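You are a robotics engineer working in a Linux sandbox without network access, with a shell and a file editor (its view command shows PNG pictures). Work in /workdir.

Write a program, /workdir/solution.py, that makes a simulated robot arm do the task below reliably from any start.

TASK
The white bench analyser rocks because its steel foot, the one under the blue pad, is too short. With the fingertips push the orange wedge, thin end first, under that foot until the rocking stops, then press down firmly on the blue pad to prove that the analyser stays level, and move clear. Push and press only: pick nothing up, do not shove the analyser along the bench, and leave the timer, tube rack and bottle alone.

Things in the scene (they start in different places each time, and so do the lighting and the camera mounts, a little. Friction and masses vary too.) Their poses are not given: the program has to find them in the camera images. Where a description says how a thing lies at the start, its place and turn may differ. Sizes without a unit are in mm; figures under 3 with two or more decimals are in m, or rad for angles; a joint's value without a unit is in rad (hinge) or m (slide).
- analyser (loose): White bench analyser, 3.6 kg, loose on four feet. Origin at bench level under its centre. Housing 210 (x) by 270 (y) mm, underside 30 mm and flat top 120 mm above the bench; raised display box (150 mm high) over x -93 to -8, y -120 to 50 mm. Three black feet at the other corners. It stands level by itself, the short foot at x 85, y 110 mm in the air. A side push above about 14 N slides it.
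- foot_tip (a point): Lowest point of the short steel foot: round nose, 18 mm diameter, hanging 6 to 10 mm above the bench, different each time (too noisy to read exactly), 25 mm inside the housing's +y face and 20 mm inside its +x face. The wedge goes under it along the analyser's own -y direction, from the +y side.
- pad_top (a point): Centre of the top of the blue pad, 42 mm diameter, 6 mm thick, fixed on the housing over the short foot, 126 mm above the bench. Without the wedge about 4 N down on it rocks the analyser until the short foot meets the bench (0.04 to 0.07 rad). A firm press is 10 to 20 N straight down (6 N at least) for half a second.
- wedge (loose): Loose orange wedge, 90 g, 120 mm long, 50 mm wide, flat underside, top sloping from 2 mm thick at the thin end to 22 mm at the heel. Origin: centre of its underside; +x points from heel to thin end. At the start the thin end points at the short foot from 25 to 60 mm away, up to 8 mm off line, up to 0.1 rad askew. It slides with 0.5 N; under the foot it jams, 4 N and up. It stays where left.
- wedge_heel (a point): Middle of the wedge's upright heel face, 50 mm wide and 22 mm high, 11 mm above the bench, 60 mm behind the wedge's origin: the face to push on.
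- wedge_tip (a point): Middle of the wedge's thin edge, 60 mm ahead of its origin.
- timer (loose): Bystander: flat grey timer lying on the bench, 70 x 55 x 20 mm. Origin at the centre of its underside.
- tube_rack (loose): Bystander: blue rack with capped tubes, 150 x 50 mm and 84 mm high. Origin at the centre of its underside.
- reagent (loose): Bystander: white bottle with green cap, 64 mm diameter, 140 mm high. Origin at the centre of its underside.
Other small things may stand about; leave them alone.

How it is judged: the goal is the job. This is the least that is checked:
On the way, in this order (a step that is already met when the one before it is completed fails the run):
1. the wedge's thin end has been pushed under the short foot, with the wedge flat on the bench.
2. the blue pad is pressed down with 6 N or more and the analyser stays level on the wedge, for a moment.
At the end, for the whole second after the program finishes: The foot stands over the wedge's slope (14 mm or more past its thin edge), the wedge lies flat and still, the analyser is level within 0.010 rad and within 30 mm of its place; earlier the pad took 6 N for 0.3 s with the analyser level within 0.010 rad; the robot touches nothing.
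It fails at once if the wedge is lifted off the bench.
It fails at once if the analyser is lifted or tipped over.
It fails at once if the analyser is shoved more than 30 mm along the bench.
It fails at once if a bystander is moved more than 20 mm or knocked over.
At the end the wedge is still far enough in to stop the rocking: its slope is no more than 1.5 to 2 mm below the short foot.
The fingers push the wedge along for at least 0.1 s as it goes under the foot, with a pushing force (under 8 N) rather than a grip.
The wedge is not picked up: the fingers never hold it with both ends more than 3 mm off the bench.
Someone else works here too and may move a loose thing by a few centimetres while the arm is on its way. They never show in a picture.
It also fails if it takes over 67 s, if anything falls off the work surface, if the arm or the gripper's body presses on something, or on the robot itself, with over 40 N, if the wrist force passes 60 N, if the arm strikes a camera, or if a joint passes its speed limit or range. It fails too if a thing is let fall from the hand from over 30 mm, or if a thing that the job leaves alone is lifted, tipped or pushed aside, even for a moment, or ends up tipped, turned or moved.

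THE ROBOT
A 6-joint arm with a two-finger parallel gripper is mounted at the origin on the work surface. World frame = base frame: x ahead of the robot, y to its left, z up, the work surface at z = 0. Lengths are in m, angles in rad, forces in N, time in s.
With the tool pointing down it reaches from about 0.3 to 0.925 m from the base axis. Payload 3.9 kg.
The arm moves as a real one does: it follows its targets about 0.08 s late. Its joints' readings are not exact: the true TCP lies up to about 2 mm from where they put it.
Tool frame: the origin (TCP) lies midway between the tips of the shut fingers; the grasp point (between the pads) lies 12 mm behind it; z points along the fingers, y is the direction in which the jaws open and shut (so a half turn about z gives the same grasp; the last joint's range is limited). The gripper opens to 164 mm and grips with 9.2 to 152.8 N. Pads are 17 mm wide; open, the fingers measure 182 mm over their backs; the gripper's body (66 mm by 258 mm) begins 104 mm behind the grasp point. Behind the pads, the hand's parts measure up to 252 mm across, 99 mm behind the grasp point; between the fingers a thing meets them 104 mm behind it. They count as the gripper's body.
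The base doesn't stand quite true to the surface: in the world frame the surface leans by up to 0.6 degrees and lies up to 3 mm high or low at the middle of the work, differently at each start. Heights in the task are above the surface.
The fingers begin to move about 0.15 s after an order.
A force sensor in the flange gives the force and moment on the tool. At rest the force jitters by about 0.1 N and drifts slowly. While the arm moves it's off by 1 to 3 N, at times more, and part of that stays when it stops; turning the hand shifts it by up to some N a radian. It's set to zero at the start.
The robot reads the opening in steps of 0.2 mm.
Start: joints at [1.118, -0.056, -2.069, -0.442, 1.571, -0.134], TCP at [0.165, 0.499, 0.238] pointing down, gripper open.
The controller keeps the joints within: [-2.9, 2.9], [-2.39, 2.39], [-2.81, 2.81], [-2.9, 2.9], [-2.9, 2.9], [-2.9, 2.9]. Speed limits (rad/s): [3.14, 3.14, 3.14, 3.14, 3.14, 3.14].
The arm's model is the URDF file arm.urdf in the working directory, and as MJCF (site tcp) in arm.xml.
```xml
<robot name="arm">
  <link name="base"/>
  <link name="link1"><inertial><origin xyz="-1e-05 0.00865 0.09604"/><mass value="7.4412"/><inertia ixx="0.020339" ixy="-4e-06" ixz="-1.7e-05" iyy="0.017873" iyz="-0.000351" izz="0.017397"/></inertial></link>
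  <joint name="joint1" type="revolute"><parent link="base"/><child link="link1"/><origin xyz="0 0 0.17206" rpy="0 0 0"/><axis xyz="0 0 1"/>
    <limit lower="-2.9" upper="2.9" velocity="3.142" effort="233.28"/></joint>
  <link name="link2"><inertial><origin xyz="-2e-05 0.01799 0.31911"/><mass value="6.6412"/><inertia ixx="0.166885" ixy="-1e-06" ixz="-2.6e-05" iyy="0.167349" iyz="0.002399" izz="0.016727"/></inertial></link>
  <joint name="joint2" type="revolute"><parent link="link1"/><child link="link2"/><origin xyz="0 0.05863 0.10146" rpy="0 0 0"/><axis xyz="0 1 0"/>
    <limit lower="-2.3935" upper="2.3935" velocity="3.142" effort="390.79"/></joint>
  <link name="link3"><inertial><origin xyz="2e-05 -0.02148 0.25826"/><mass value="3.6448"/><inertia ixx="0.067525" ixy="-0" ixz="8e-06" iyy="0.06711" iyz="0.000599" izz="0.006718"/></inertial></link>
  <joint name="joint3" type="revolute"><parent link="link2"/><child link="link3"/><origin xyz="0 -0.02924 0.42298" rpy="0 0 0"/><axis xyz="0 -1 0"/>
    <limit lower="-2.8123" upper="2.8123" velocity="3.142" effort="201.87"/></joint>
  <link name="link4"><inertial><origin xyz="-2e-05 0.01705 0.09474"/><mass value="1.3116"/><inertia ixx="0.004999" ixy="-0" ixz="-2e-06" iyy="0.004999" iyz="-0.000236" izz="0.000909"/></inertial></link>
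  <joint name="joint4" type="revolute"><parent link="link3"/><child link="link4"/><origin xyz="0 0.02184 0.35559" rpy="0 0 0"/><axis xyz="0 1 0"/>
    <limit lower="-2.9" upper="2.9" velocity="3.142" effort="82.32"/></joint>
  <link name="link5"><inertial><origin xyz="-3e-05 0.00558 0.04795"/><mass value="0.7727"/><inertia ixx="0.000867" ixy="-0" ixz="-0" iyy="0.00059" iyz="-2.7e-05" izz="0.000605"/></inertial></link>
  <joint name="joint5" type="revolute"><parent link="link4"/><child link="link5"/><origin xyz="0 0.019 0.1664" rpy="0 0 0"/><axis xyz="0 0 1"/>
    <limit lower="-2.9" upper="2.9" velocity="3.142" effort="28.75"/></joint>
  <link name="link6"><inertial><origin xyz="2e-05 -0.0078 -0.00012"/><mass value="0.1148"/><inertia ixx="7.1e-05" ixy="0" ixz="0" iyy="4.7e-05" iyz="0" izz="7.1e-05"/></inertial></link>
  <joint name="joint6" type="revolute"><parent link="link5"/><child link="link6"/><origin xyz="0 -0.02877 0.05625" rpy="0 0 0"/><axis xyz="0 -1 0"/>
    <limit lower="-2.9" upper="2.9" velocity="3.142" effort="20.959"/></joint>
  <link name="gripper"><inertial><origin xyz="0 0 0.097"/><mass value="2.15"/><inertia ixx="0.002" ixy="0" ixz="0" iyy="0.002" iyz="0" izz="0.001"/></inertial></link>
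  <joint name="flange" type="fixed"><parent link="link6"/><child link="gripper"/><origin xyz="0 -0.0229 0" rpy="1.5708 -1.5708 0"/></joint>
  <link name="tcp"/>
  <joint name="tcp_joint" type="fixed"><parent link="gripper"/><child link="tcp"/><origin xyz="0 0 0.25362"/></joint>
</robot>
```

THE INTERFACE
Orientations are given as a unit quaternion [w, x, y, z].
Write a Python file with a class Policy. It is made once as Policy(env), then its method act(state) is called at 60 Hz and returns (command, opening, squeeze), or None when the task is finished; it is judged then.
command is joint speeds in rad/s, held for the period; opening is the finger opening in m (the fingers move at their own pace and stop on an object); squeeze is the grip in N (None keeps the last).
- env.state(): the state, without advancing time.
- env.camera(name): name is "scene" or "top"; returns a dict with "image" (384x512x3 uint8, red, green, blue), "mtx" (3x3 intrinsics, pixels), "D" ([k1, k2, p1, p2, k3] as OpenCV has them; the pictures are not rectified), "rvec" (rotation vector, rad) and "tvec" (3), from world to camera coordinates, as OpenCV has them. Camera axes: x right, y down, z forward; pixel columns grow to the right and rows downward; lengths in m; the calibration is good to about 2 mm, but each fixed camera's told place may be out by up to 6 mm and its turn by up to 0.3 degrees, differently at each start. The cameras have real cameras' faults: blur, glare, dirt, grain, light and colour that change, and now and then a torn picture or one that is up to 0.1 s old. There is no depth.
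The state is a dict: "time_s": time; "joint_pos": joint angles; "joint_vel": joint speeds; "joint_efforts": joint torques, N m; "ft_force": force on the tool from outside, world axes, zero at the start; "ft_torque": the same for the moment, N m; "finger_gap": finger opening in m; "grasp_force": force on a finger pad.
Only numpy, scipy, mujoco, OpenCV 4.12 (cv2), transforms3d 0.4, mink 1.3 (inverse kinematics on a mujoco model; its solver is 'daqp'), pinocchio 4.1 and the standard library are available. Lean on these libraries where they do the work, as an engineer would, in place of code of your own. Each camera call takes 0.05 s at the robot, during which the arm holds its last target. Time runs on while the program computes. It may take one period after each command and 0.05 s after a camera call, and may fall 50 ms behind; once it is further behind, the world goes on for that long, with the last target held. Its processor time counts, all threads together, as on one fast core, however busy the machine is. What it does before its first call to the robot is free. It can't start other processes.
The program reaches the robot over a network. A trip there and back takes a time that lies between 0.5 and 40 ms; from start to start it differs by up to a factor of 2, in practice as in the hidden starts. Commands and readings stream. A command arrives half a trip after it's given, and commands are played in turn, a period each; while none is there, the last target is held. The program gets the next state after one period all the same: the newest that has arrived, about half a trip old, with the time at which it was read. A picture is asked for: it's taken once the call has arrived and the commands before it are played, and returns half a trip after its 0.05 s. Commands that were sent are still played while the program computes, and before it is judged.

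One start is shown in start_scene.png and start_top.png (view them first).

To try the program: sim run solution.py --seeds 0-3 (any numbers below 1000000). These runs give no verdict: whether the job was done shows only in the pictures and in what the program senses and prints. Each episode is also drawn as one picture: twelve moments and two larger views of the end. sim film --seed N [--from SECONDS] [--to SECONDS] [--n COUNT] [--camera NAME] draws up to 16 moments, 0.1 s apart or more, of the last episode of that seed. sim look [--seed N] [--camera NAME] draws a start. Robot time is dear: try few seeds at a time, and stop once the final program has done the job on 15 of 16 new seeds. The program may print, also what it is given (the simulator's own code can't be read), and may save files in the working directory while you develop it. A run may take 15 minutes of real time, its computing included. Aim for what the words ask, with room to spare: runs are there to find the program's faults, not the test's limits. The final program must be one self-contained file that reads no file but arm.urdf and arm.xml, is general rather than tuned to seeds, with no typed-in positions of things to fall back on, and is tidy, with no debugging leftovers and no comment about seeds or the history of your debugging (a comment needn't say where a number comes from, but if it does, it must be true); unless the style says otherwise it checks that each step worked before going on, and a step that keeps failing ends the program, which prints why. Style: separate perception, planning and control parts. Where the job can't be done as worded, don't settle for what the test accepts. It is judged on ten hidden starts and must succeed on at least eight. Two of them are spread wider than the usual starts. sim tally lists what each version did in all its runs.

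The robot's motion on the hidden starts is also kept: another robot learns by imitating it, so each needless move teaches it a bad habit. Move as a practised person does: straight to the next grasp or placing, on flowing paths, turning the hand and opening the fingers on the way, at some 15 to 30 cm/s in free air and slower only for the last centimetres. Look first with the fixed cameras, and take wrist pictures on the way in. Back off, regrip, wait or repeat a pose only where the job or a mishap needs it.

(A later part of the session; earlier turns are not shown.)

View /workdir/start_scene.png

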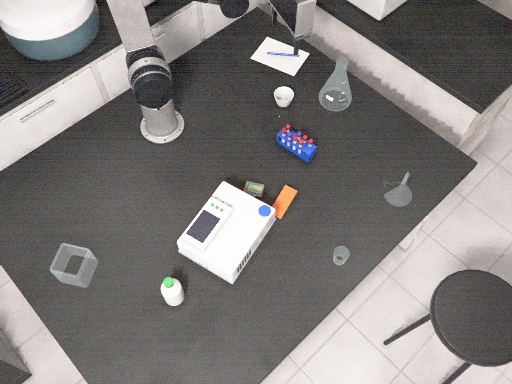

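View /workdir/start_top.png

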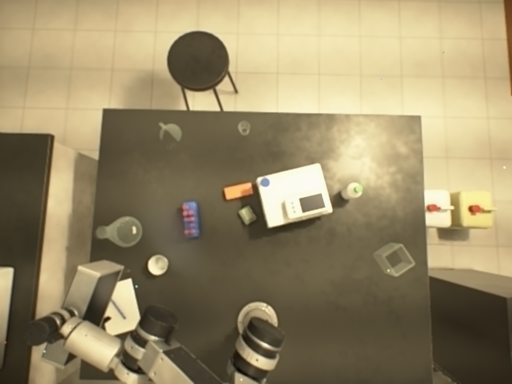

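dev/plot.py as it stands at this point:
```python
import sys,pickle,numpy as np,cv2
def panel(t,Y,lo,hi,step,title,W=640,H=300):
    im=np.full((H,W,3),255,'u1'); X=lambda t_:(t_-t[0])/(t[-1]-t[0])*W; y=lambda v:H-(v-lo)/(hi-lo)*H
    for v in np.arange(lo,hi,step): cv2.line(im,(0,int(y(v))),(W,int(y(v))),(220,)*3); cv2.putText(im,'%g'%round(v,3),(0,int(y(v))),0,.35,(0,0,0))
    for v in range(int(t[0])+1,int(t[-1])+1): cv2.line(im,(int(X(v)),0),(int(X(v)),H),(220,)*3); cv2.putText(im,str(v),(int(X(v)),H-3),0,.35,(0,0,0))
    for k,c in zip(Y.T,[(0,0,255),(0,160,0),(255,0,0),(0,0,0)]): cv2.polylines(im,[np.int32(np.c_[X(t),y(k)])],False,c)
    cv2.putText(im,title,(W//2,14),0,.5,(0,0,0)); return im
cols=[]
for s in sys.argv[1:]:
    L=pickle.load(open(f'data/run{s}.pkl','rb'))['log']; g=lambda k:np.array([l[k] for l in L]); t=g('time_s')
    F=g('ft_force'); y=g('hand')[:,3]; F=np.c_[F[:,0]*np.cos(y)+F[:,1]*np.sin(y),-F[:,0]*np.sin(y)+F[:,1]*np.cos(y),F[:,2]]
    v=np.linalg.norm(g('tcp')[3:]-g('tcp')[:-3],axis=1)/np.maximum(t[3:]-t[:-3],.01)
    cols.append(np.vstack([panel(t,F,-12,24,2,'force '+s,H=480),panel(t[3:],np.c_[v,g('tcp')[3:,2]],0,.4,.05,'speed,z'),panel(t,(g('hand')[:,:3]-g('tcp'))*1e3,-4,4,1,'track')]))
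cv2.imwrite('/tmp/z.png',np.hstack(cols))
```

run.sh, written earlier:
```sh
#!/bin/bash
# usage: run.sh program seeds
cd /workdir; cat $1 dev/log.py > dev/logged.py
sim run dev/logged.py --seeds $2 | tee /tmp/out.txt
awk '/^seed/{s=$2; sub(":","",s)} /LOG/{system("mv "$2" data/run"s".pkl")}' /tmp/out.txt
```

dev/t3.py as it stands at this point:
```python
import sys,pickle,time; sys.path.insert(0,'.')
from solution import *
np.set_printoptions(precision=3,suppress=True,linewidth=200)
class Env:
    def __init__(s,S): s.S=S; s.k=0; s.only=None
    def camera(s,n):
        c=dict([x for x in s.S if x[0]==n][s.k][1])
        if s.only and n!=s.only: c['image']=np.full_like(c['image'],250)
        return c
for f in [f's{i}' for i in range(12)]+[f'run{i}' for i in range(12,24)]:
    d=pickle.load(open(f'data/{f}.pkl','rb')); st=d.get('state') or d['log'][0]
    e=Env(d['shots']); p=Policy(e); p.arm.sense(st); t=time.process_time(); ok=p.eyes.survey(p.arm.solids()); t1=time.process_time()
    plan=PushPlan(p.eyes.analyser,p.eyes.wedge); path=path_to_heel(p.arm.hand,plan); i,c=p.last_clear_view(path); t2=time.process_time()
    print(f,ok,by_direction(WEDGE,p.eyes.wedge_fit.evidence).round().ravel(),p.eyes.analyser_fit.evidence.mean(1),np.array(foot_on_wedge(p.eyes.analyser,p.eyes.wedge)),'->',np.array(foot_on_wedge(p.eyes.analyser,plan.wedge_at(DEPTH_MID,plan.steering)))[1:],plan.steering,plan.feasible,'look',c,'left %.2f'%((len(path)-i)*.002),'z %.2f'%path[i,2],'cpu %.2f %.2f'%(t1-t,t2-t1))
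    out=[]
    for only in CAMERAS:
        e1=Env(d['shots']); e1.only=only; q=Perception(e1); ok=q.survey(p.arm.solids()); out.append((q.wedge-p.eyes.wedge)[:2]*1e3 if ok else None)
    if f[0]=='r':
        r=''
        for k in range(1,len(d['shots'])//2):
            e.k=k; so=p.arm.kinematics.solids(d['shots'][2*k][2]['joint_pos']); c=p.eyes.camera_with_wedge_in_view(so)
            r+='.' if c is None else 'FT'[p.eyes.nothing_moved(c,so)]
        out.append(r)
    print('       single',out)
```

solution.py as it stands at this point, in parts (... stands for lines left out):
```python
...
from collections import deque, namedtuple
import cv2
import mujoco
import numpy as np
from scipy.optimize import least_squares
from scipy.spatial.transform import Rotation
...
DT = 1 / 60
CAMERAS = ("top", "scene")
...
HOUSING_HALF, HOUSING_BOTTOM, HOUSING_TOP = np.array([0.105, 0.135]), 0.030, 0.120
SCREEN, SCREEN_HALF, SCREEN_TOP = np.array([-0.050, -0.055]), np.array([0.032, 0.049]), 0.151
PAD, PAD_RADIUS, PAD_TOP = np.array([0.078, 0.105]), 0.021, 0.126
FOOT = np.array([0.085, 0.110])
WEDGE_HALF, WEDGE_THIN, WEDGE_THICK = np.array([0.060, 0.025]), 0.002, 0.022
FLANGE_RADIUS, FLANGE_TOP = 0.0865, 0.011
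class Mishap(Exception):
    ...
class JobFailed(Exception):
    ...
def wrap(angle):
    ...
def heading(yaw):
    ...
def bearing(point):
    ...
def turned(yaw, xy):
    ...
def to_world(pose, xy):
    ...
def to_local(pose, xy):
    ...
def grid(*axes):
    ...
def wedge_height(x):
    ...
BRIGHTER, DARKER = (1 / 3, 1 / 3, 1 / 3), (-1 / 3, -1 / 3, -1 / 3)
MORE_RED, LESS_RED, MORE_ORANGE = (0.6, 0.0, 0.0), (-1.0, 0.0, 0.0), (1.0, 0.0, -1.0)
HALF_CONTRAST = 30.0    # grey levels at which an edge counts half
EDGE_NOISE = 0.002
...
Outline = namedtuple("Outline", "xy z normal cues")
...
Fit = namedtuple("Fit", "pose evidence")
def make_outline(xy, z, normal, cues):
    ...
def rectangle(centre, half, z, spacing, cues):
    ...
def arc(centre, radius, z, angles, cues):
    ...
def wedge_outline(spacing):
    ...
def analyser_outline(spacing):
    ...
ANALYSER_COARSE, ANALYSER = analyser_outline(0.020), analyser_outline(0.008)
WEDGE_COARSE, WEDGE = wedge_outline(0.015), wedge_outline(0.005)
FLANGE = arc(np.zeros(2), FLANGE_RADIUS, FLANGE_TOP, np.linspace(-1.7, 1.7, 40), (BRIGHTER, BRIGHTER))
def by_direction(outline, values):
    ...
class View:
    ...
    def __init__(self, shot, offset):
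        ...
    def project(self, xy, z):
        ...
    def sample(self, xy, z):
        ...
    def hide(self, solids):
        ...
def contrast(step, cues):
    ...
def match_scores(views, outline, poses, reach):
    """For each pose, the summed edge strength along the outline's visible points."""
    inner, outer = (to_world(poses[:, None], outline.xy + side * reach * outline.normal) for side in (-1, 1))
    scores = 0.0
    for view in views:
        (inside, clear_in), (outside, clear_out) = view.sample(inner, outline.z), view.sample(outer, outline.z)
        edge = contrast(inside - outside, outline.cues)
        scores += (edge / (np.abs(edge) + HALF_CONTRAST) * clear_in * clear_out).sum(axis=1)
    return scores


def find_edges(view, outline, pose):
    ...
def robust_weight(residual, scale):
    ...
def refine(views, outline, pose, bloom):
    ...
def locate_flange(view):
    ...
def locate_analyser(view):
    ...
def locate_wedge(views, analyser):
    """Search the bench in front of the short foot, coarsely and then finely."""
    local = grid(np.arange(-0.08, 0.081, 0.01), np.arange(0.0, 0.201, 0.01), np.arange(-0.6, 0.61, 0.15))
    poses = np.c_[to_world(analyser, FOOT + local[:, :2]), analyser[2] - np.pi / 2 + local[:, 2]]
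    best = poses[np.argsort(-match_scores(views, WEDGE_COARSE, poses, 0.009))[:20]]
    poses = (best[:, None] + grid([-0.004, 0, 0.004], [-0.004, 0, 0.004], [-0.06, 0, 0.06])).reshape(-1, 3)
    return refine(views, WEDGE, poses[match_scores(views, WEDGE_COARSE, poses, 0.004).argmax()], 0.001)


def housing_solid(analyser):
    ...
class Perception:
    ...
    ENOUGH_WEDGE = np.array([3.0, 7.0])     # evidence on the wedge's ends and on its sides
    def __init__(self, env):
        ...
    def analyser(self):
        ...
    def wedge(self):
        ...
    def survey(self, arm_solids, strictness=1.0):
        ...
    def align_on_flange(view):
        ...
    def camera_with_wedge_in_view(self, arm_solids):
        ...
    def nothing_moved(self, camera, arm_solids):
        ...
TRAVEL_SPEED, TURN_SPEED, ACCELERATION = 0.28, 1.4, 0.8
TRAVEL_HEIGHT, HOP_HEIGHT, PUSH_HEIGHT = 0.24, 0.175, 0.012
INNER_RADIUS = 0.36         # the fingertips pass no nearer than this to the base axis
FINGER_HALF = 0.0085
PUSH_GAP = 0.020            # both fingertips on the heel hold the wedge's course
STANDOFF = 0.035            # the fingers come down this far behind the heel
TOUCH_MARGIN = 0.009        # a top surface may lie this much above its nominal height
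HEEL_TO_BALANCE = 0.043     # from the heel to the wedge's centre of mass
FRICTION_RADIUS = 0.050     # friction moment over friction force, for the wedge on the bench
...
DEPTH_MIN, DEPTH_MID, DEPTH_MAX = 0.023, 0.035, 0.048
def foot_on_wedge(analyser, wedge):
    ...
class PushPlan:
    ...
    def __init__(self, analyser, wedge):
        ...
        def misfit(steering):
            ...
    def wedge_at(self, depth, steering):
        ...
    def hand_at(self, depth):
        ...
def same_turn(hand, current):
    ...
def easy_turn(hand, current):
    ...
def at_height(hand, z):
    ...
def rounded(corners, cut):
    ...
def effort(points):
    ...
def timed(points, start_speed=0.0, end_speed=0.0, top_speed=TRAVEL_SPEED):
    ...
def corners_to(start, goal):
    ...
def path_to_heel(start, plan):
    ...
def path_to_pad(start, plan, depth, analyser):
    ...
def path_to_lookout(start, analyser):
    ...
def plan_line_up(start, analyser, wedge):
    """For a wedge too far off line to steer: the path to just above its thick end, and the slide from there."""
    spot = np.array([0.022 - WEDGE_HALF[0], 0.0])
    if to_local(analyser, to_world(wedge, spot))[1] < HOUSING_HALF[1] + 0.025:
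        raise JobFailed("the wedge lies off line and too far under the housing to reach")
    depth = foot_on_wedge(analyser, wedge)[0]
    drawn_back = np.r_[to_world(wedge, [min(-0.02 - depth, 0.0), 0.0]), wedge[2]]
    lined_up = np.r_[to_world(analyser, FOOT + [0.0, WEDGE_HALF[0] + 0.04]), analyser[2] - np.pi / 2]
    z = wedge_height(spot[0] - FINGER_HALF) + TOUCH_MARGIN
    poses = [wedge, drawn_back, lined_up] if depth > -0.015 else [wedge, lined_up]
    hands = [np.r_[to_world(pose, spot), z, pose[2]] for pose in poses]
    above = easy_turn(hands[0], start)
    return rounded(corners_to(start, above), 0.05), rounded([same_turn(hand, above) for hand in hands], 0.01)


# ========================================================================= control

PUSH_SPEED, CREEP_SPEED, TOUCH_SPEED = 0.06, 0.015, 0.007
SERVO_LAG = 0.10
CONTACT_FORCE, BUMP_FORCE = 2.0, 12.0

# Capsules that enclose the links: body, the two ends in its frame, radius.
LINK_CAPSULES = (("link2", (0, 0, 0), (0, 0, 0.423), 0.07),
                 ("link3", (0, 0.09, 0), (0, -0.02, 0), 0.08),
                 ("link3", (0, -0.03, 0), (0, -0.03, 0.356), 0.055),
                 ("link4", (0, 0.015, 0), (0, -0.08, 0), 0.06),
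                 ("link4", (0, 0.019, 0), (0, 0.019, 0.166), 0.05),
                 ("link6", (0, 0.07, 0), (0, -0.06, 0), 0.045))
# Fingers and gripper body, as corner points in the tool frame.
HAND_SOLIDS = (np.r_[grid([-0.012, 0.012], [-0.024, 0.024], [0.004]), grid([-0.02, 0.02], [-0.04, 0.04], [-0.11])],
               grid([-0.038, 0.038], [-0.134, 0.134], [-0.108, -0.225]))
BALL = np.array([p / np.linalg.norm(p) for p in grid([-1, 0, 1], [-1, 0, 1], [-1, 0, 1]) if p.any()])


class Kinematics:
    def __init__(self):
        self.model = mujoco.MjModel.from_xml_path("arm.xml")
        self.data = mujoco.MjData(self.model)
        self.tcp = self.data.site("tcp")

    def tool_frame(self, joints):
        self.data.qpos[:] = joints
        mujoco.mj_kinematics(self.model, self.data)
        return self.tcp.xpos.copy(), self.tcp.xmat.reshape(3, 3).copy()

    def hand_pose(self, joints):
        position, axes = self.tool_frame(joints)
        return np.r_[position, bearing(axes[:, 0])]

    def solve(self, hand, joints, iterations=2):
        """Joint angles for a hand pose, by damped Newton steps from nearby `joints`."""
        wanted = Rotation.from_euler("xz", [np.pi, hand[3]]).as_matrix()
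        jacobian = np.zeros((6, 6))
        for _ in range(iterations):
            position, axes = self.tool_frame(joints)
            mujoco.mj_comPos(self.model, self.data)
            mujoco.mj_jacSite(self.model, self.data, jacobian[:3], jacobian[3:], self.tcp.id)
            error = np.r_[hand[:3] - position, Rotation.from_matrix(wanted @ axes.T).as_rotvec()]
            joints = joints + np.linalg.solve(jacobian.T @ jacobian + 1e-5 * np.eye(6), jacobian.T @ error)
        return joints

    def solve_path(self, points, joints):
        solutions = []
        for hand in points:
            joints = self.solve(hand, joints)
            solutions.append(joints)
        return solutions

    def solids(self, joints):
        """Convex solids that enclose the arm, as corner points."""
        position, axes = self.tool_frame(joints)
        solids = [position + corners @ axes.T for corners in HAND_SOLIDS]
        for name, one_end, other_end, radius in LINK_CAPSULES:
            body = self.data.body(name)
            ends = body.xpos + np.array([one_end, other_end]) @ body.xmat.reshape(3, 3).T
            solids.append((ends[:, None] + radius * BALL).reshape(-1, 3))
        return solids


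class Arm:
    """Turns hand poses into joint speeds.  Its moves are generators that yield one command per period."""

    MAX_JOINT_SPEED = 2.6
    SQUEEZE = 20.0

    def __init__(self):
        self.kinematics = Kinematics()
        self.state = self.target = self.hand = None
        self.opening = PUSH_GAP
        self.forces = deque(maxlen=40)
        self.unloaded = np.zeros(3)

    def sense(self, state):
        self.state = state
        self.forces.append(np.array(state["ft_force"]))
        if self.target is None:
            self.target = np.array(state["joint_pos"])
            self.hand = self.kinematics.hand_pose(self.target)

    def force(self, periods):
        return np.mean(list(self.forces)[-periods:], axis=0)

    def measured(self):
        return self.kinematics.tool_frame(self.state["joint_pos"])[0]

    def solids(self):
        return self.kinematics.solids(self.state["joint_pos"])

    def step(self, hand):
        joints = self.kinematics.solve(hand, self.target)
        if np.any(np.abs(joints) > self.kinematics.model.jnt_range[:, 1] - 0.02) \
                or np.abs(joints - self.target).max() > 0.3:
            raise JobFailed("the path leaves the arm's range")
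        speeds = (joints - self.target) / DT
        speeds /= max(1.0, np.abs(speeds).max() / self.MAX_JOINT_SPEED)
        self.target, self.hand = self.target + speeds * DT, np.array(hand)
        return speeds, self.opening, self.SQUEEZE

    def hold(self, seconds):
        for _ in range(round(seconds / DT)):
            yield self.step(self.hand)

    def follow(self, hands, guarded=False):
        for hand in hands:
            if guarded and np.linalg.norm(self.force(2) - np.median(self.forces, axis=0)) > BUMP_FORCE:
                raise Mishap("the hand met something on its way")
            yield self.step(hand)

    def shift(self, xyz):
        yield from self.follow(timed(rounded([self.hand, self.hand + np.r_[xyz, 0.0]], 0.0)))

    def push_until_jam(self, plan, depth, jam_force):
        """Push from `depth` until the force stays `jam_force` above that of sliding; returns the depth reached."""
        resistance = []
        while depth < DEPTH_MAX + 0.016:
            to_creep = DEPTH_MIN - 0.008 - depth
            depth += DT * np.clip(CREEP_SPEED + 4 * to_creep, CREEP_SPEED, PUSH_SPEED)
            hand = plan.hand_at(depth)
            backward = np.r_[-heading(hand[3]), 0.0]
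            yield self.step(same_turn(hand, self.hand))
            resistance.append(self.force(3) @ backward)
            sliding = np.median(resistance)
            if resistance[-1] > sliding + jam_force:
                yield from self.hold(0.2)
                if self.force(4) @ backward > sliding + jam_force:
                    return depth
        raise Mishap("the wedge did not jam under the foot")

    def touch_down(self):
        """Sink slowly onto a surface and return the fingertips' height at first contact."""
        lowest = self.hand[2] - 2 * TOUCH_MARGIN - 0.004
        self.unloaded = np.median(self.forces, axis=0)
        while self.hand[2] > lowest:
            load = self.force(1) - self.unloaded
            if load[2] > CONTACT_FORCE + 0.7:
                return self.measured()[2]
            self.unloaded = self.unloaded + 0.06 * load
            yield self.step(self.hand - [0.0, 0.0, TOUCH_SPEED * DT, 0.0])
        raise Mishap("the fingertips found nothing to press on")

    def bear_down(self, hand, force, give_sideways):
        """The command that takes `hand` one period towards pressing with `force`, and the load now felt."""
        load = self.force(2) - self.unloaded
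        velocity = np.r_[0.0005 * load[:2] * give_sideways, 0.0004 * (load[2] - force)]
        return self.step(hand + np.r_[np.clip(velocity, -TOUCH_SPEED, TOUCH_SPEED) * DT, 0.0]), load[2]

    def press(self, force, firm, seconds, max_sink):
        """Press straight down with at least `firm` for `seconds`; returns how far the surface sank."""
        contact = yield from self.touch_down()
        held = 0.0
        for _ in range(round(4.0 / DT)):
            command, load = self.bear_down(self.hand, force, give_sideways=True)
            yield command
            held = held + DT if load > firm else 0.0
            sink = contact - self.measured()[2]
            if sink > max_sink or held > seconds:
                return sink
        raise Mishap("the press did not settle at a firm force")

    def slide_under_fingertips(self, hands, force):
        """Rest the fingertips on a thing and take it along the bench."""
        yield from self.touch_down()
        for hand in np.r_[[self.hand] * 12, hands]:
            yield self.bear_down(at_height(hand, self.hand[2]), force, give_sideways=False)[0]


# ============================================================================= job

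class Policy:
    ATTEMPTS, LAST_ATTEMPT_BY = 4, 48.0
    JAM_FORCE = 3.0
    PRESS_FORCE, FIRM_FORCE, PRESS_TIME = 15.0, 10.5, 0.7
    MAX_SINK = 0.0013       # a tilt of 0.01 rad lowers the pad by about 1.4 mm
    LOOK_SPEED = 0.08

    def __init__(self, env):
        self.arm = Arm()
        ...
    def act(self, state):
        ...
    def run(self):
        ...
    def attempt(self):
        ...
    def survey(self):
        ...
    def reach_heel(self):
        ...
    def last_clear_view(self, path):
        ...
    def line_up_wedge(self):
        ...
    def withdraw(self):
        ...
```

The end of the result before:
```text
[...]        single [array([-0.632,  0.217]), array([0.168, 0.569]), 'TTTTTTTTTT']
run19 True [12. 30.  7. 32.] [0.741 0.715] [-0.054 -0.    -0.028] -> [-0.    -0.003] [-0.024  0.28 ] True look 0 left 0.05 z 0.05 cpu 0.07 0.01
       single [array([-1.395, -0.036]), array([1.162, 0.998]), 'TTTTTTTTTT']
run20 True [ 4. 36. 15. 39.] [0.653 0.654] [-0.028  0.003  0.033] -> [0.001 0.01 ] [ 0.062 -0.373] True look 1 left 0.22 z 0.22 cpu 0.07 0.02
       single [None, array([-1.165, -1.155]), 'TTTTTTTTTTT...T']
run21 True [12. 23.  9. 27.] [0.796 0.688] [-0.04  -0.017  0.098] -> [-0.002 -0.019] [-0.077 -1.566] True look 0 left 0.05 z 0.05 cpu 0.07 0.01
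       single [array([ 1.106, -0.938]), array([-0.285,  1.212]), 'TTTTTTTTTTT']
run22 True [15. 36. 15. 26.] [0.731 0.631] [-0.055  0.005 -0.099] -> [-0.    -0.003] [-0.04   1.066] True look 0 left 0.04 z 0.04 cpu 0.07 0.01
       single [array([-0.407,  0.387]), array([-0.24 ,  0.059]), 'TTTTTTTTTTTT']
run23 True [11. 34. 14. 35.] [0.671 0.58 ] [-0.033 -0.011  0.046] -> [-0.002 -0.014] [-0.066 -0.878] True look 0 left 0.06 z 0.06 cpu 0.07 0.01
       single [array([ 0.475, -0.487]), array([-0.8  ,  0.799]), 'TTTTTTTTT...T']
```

```bash
cd /workdir; cat > dev/t4.py <<'E'
import sys,pickle,time; sys.path.insert(0,'.')
from solution import *
np.set_printoptions(precision=2,suppress=True,linewidth=200)
exec(open('dev/t3.py').read().split('for f in')[0].split('linewidth=200)')[1])
for f,only in (('s2','scene'),('s7','top'),('run20','top')):
    d=pickle.load(open(f'data/{f}.pkl','rb')); st=d.get('state') or d['log'][0]
    p=Policy(Env(d['shots'])); p.arm.sense(st); p.eyes.survey(p.arm.solids())
    e=Env(d['shots']); e.only=only; q=Perception(e); print(q.survey(p.arm.solids(),0),(q.analyser-p.eyes.analyser)*1e3,(q.wedge-p.eyes.wedge)*1e3,by_direction(WEDGE,q.wedge_fit.evidence))
    k=CAMERAS.index(only)
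    for x in find_edges(p.eyes.views[k],WEDGE,p.eyes.wedge): print(np.float32(x[:20])*1e3)
E
python dev/t4.py
```

```text
True [ 0.15 -0.53  2.62] [-6.25 -5.56  0.86] [[ 0.    0.  ]
 [ 0.   43.58]]
[-0.05 -0.14 -0.22 -0.27 -0.68 -0.85 -0.93 -0.92 -0.9  -0.63  2.18  2.21  2.47  2.46  2.19  2.67  2.98  3.27  3.3   3.38]
[959.02 964.27 965.32 966.08 966.54 965.92 963.36 961.64 960.15 954.63   0.     0.     0.     0.     0.     0.     0.     0.     0.     0.  ]
[1000. 1000. 1000. 1000. 1000. 1000. 1000. 1000. 1000. 1000.    0.    0.    0.    0.    0.    0.    0.    0.    0.    0.]
True [-2.01  1.6   2.42] [-9.31  6.21 -4.23] [[ 0.   39.24]
 [ 0.    0.  ]]
[-0.37 -0.37  0.64 -0.22 -0.53 -0.18 -0.83  0.02 -0.47 -1.35  0.13  1.16  2.29  2.45  4.03  5.08  7.5   6.1   7.5   4.13]
[905.42 918.67 917.58 912.42 902.87 912.81 902.77 894.37 885.45 855.39   0.     0.     0.     0.     0.     0.     0.     0.     0.     0.  ]
[1000. 1000. 1000. 1000. 1000. 1000. 1000. 1000. 1000. 1000.    0.    0.    0.    0.    0.    0.    0.    0.    0.    0.]
True [ 0.81  1.84 -2.04] [14.1  -1.95 11.82] [[ 0.   40.52]
 [ 0.    0.  ]]
[ 3.2   4.01  4.05  3.5   3.24  3.61  3.97  3.23  3.18  3.66 -7.5   5.32  4.07  1.94  1.09 -7.5   2.79  3.47 -7.5  -7.5 ]
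[828.9  850.94 855.53 857.33 868.74 871.86 869.61 863.76 864.67 829.24   0.     0.     0.     0.     0.     0.     0.     0.     0.     0.  ]
[1000. 1000. 1000. 1000. 1000. 1000. 1000. 1000. 1000. 1000.    0.    0.    0.    0.    0.    0.    0.    0.    0.    0.]
```

```bash
cd /workdir; python - <<'E'
s=open('solution.py').read()
s=s.replace('''"""For each pose, the summed edge strength along the outline's visible points."""''','''"""For each pose, how well the visible outline lies on edges.  Short sides count nearly as much as long ones."""''')
s=s.replace('''    scores = 0.0
''','''    strength = 0.0
''').replace('''        scores += (edge / (np.abs(edge) + HALF_CONTRAST) * clear_in * clear_out).sum(axis=1)
    return scores''','''        strength += edge / (np.abs(edge) + HALF_CONTRAST) * clear_in * clear_out
    return np.sqrt(np.maximum(by_direction(outline, strength), 0)).sum(axis=1)''')
open('solution.py','w').write(s)
E
python dev/t3.py | grep -A0 -e single -e False | cut -c1-120; dev/run.sh solution.py 0-3; python dev/plot.py 1 2 3
```

View /tmp/z.png

```text
       single [array([-0.8  , -0.466]), array([0.592, 1.047])]
--
       single [array([-0.292, -1.004]), array([0.889, 0.755])]
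--
       single [array([-0.15 , -0.793]), array([0.04 , 0.308])]
--
       single [array([ 1.043, -1.366]), array([-0.418,  0.578])]
--
       single [array([-0.888, -2.499]), array([0.822, 2.497])]
--
       single [array([-0.423, -2.898]), array([0.811, 1.618])]
--
       single [array([ 0.275, -1.02 ]), array([-0.647,  1.612])]
--
       single [None, array([ 0.349, -0.25 ])]
--
       single [array([ 1.434, -2.96 ]), array([-1.935,  1.039])]
--
       single [array([-1.037, -1.844]), array([1.261, 1.782])]
--
       single [array([-0.478, -1.238]), array([-0.116,  2.759])]
--
       single [None, array([ 0.026, -0.051])]
--
       single [array([ 0.41 , -1.239]), array([0.917, 0.745]), 'TTTTTTTTTTTTT']
--
       single [array([ 1.601, -1.02 ]), array([-1.354,  0.591]), 'TTTTTTTTTTTTT']
--
       single [array([ 0.342, -0.232]), array([ 0.782, -2.023]), 'TTTTTTTTTTTTTTTT']
--
       single [array([-0.509,  1.511]), array([ 0.098, -1.098]), 'TTTTTTTTTTTT']
--
       single [array([ 0.843, -0.614]), array([-1.621,  1.267]), 'TTTTTTTTTTTT']
--
       single [array([ 0.88, -1.52]), array([-0.302,  1.074]), 'TTTTTTTTTTTTTT']
--
       single [array([-0.521,  0.098]), array([0.149, 0.568]), 'TTTTTTTTTT']
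--
       single [array([-1.401, -0.031]), array([1.162, 0.998]), 'TTTTTTTTTT']
--
       single [None, array([-1.165, -1.155]), 'TTTTTTTTTTT...T']
--
       single [array([ 1.106, -0.938]), array([-0.285,  1.212]), 'TTTTTTTTTTT']
--
       single [array([-0.407,  0.387]), array([-0.24 ,  0.059]), 'TTTTTTTTTTTT']
--
       single [array([ 0.459, -0.489]), array([-0.8  ,  0.799]), 'TTTTTTTTT...T']
seed 0: ran (12.05 s)
  peaks (forces smoothed over 0.04 s; joint_speed as a share of its limit): {'wrist_N': 16.85, 'joint_speed': 0.33}
  printed:
    Done: the foot is 43 mm up the wedge; the pad sank 0.2 mm when pressed.
    LOG data/r_1799214964_1750.pkl
seed 1: ran (14.2 s)
  peaks (forces smoothed over 0.04 s; joint_speed as a share of its limit): {'wrist_N': 19.84, 'joint_speed': 0.24}
  printed:
    Done: the foot is 33 mm up the wedge; the pad sank 0.2 mm when pressed.
    LOG data/r_1799214966_1749.pkl
seed 2: ran (14.38 s)
  peaks (forces smoothed over 0.04 s; joint_speed as a share of its limit): {'wrist_N': 24.65, 'joint_speed': 0.46}
  printed:
    Done: the foot is 43 mm up the wedge; the pad sank 0.2 mm when pressed.
    LOG data/r_1799214966_1753.pkl
seed 3: ran (14.15 s)
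  peaks (forces smoothed over 0.04 s; joint_speed as a share of its limit): {'wrist_N': 20.74, 'joint_speed': 0.31}
  printed:
    Done: the foot is 26 mm up the wedge; the pad sank 0.2 mm when pressed.
    LOG data/r_1799214965_1751.pkl
seed 0 drawn, picture: /workdir/pics/film_32_0.png
seed 1 drawn, picture: /workdir/pics/film_32_1.png
seed 2 drawn, picture: /workdir/pics/film_32_2.png
seed 3 drawn, picture: /workdir/pics/film_32_3.png
4 run
```

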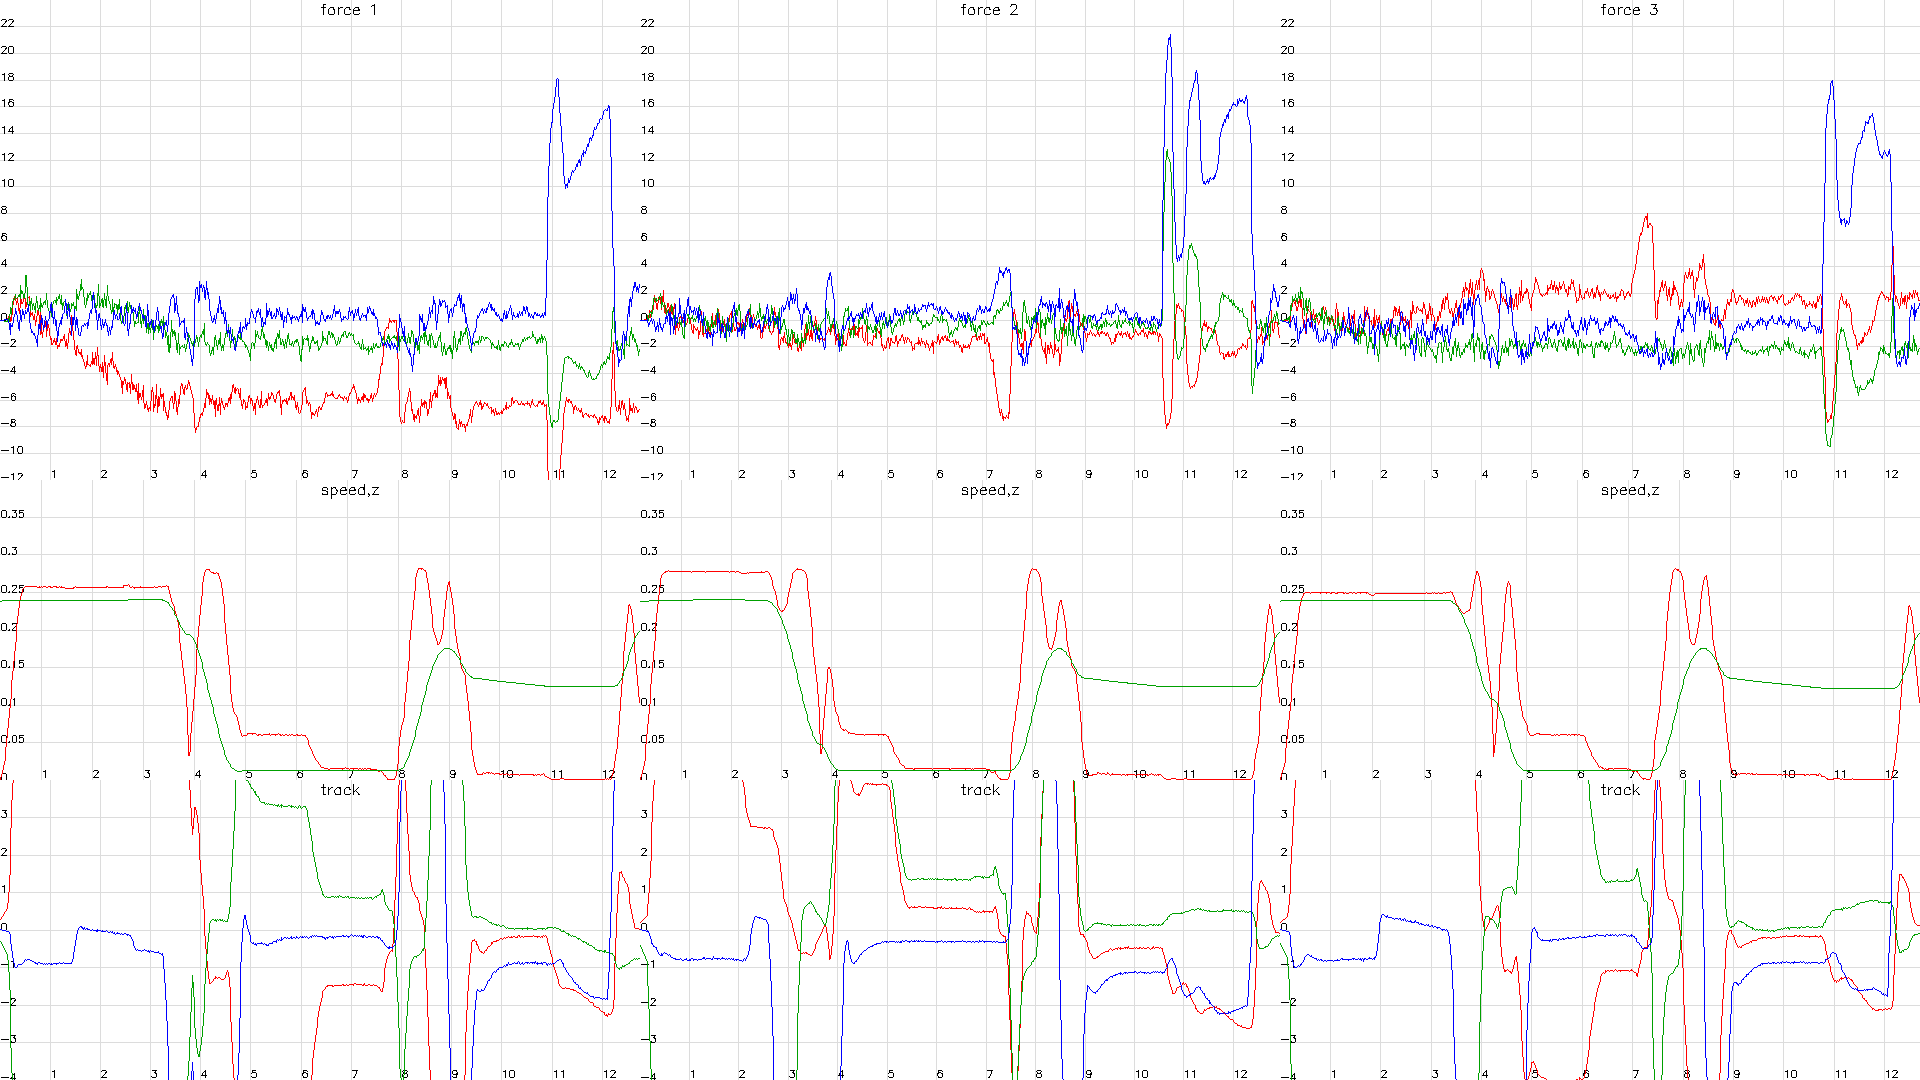

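```bash
cd /workdir; python - <<'E'
s=open('solution.py').read()
def rep(a,b):
    global s
    assert s.count(a)==1,a
    s=s.replace(a,b)
rep('''    return refine(views, WEDGE, poses[match_scores(views, WEDGE_COARSE, poses, 0.004).argmax()], 0.001)
''','''    pose = poses[match_scores(views, WEDGE_COARSE, poses, 0.004).argmax()]
    # With one end hidden the score says little about the place lengthwise, so the edges decide that.
    fits = [refine(views, WEDGE, np.r_[to_world(pose, [slip, 0.0]), pose[2]], 0.001) for slip in (0.0, -0.011, 0.011)]
    return max(fits, key=lambda fit: np.sqrt(by_direction(WEDGE, fit.evidence.sum(axis=0))).sum())
''')
rep('''0.06, 0.015, 0.007
SERVO_LAG = 0.10
CONTACT_FORCE, BUMP_FORCE = 2.0, 12.0
''','''0.06, 0.015, 0.006
CONTACT_FORCE, BUMP_FORCE = 2.7, 12.0
# How far the fingertips give way per newton: outward from the base, sideways and up.
COMPLIANCE = 1e-3 * np.array([[0.15, 0.0, 0.13], [0.0, 0.12, 0.0], [0.13, 0.0, 0.15]])
SETTLING_TIME = 0.35
''')
rep("CONTACT_FORCE + 0.7","CONTACT_FORCE")
a=s.index("    def bear_down"); b=s.index("# ====",a)
s=s[:a]+'''    def press(self, force, firm, seconds, max_sink):
        """Press straight down with at least `firm` for `seconds`; returns how far the surface sank."""
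        contact = yield from self.touch_down()
        axes = Rotation.from_euler("z", bearing(self.hand)).as_matrix()
        gain = axes @ COMPLIANCE @ axes.T * DT / SETTLING_TIME
        # The target runs ahead of the fingertips; taking some of that back softens the first touch.
        yield self.step(self.hand + np.r_[axes @ [-0.0004, 0.0, 0.0003], 0.0])
        held = 0.0
        for _ in range(round(4.0 / DT)):
            load = self.force(2) - self.unloaded
            yield self.step(self.hand + np.r_[gain @ (load - [0.0, 0.0, force]), 0.0])
            held = held + DT if load[2] > firm else 0.0
            sink = contact - self.measured()[2]
            if sink > max_sink or held > seconds:
                return sink
        raise Mishap("the press did not settle at a firm force")

    def slide_under_fingertips(self, hands, force):
        """Rest the fingertips on a thing and take it along the bench."""
        yield from self.touch_down()
        for hand in np.r_[[self.hand] * 12, hands]:
            rise = np.clip(0.0004 * ((self.force(2) - self.unloaded)[2] - force), -TOUCH_SPEED, TOUCH_SPEED)
            yield self.step(at_height(hand, self.hand[2] + rise * DT))


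'''+s[b:]
rep("JAM_FORCE = 3.0","JAM_FORCE = 2.5"); rep("LOOK_SPEED = 0.08","LOOK_SPEED = 0.14")
open('solution.py','w').write(s)
E
python dev/t3.py | grep -e None -e False -e "'.*F"| cut -c1-120; dev/run.sh solution.py 2,7,11,20 | grep -v -e LOG -e drawn -e printed; python dev/plot.py 2 7 20
```

View /tmp/z.png

```text
       single [None, array([ 0.016, -0.055])]
seed 2: ran (13.55 s)
  peaks (forces smoothed over 0.04 s; joint_speed as a share of its limit): {'wrist_N': 17.04, 'joint_speed': 0.47}
    Done: the foot is 43 mm up the wedge; the pad sank 0.2 mm when pressed.
seed 7: ran (11.13 s)
  peaks (forces smoothed over 0.04 s; joint_speed as a share of its limit): {'wrist_N': 15.71, 'joint_speed': 0.43}
    Done: the foot is 36 mm up the wedge; the pad sank 0.2 mm when pressed.
seed 11: ran (12.12 s)
  peaks (forces smoothed over 0.04 s; joint_speed as a share of its limit): {'wrist_N': 15.11, 'joint_speed': 0.33}
    Done: the foot is 31 mm up the wedge; the pad sank 0.2 mm when pressed.
seed 20: ran (12.94 s)
  peaks (forces smoothed over 0.04 s; joint_speed as a share of its limit): {'wrist_N': 15.84, 'joint_speed': 0.26}
    Done: the foot is 33 mm up the wedge; the pad sank 0.2 mm when pressed.
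4 run
```

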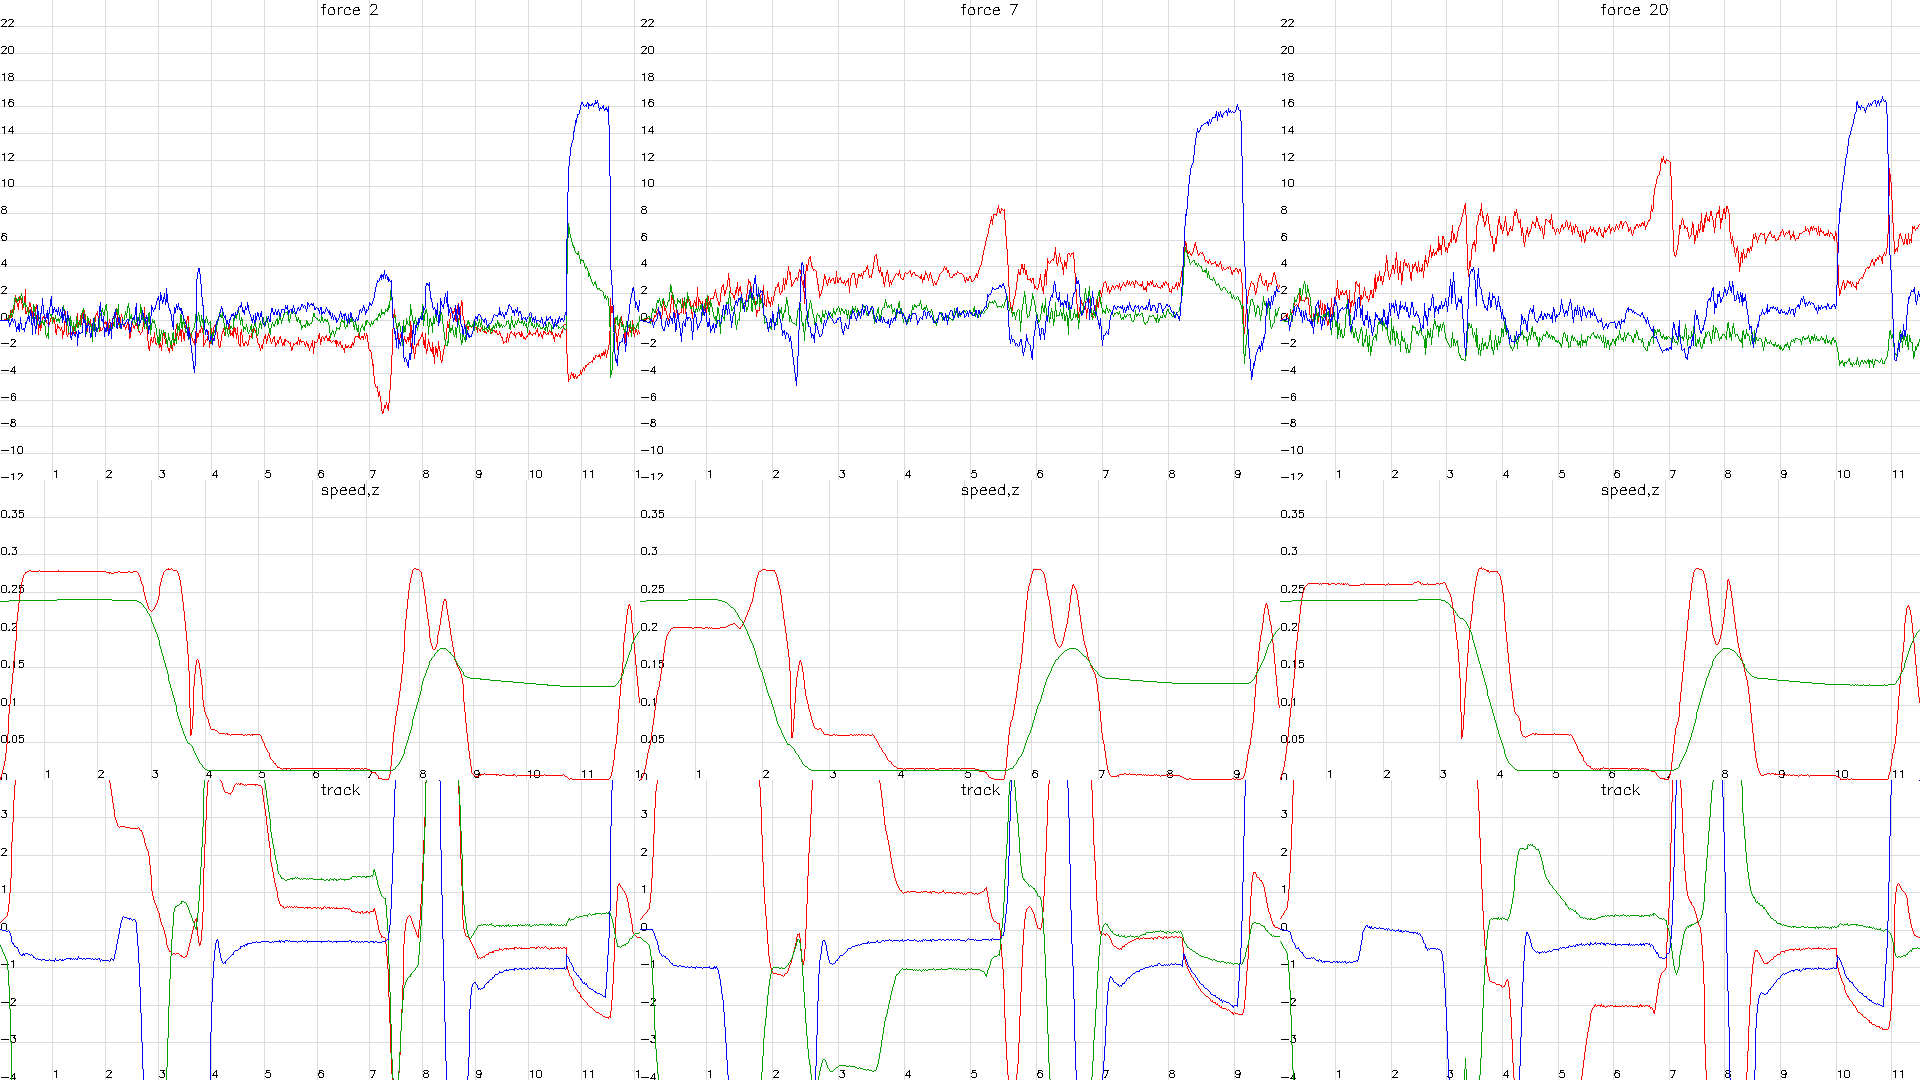

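```bash
cd /workdir; sed -i 's/0.06, 0.015, 0.006/0.06, 0.015, 0.007/' solution.py; cat > dev/stage.py <<'E'

_Real = Policy
class Policy(_Real):
    staged = False
    def survey(self):
        yield from _Real.survey(self)
        if self.staged:
            print('  resurvey', np.round(foot_on_wedge(self.eyes.analyser, self.eyes.wedge), 3)); return
        self.staged = True
        arm, eyes = self.arm, self.eyes
        key = min(CASES, key=lambda k: np.linalg.norm(np.array(k) - eyes.analyser[:2])); move = CASES[key]
        print('staged', move, np.round(foot_on_wedge(eyes.analyser, eyes.wedge), 3))
        if move == 'short':
            real = arm.push_until_jam
            def short(plan, depth, jam):
                arm.push_until_jam = real
                while depth < 0.020:
                    depth += 0.04 * DT; yield arm.step(same_turn(plan.hand_at(depth), arm.hand))
                return depth
            arm.push_until_jam = short; return
        approach, slide = plan_line_up(arm.hand, eyes.analyser, eyes.wedge)
        a = slide[0]; b = a + np.r_[turned(eyes.wedge[2], move[:2]), 0, move[2]]
        yield from arm.follow(timed(approach, end_speed=TOUCH_SPEED), True)
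        yield from arm.slide_under_fingertips(timed(rounded([a, b], 0), top_speed=0.03), force=4.0)
        yield from self.withdraw()
        yield from arm.follow(timed(rounded([arm.hand, np.r_[0.165, 0.499, 0.24, 1.25]], 0)))
        yield from arm.hold(0.1)
        import copy; e = copy.copy(eyes); e.survey(arm.solids()); print('  now', np.round(foot_on_wedge(e.analyser, e.wedge), 3), 't', arm.state['time_s'])
CASES = {(0.438,-0.078): (0, 0.035, 0), (0.52,0.118): (-0.005, -0.03, 0.1), (0.635,-0.024): (-0.035, 0.005, 0), (0.452,0.042): 'short', (0.426,-0.096): (0.025, 0.02, 0), (0.583,-0.064): (0.0, -0.035, -0.1)}
E
cat solution.py dev/stage.py > dev/staged.py; dev/run.sh dev/staged.py 0-5 | grep -v -e LOG -e printed; python dev/plot.py 0 1 3
```

View /tmp/z.png

```text
seed 0: ran (28.28 s)
  peaks (forces smoothed over 0.04 s; joint_speed as a share of its limit): {'wrist_N': 15.77, 'joint_speed': 0.33}
    staged (0, 0.035, 0) [-0.048 -0.009  0.025]
      now [-0.049 -0.042  0.015] t 8.9917
    Something has been moved; finding it again.
    The wedge is too far off line to steer; sliding it back in line.
      resurvey [-0.04  -0.002  0.019]
    Done: the foot is 43 mm up the wedge; the pad sank 0.2 mm when pressed.
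seed 1: ran (27.7 s)
  peaks (forces smoothed over 0.04 s; joint_speed as a share of its limit): {'wrist_N': 16.75, 'joint_speed': 0.24}
    staged (-0.005, -0.03, 0.1) [-0.052  0.001  0.007]
      now [-0.059  0.015  0.108] t 12.9
    Something has been moved; finding it again.
    Done: the foot is 32 mm up the wedge; the pad sank 0.2 mm when pressed.
seed 2: ran (26.23 s)
  peaks (forces smoothed over 0.04 s; joint_speed as a share of its limit): {'wrist_N': 19.07, 'joint_speed': 0.47}
    staged (-0.035, 0.005, 0) [-0.03  -0.002 -0.039]
      now [-0.065 -0.006 -0.045] t 11.5083
    Something has been moved; finding it again.
    Done: the foot is 43 mm up the wedge; the pad sank 0.2 mm when pressed.
seed 3: ran (14.17 s)
  peaks (forces smoothed over 0.04 s; joint_speed as a share of its limit): {'wrist_N': 14.67, 'joint_speed': 0.31}
    staged short [-0.041 -0.004  0.047]
    Done: the foot is 20 mm up the wedge; the pad sank 0.9 mm when pressed.
seed 4: ran (22.2 s)
  peaks (forces smoothed over 0.04 s; joint_speed as a share of its limit): {'wrist_N': 16.15, 'joint_speed': 0.29}
    staged (0.025, 0.02, 0) [-0.054 -0.005  0.076]
      now [-0.029 -0.025  0.084] t 9.4417
    Something has been moved; finding it again.
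    Done: the foot is 42 mm up the wedge; the pad sank 0.2 mm when pressed.
seed 5: ran (31.7 s)
  peaks (forces smoothed over 0.04 s; joint_speed as a share of its limit): {'wrist_N': 14.14, 'joint_speed': 0.24}
    staged (0.0, -0.035, -0.1) [-0.041  0.009 -0.064]
      now [-0.036  0.055 -0.157] t 10.4083
    Something has been moved; finding it again.
    The wedge is too far off line to steer; sliding it back in line.
      resurvey [-0.042  0.02  -0.119]
    Done: the foot is 26 mm up the wedge; the pad sank 0.2 mm when pressed.
seed 0 drawn, picture: /workdir/pics/film_42_0.png
seed 1 drawn, picture: /workdir/pics/film_42_1.png
seed 2 drawn, picture: /workdir/pics/film_42_2.png
seed 3 drawn, picture: /workdir/pics/film_42_3.png
seed 4 drawn, picture: /workdir/pics/film_42_4.png
seed 5 drawn, picture: /workdir/pics/film_42_5.png
6 run
```

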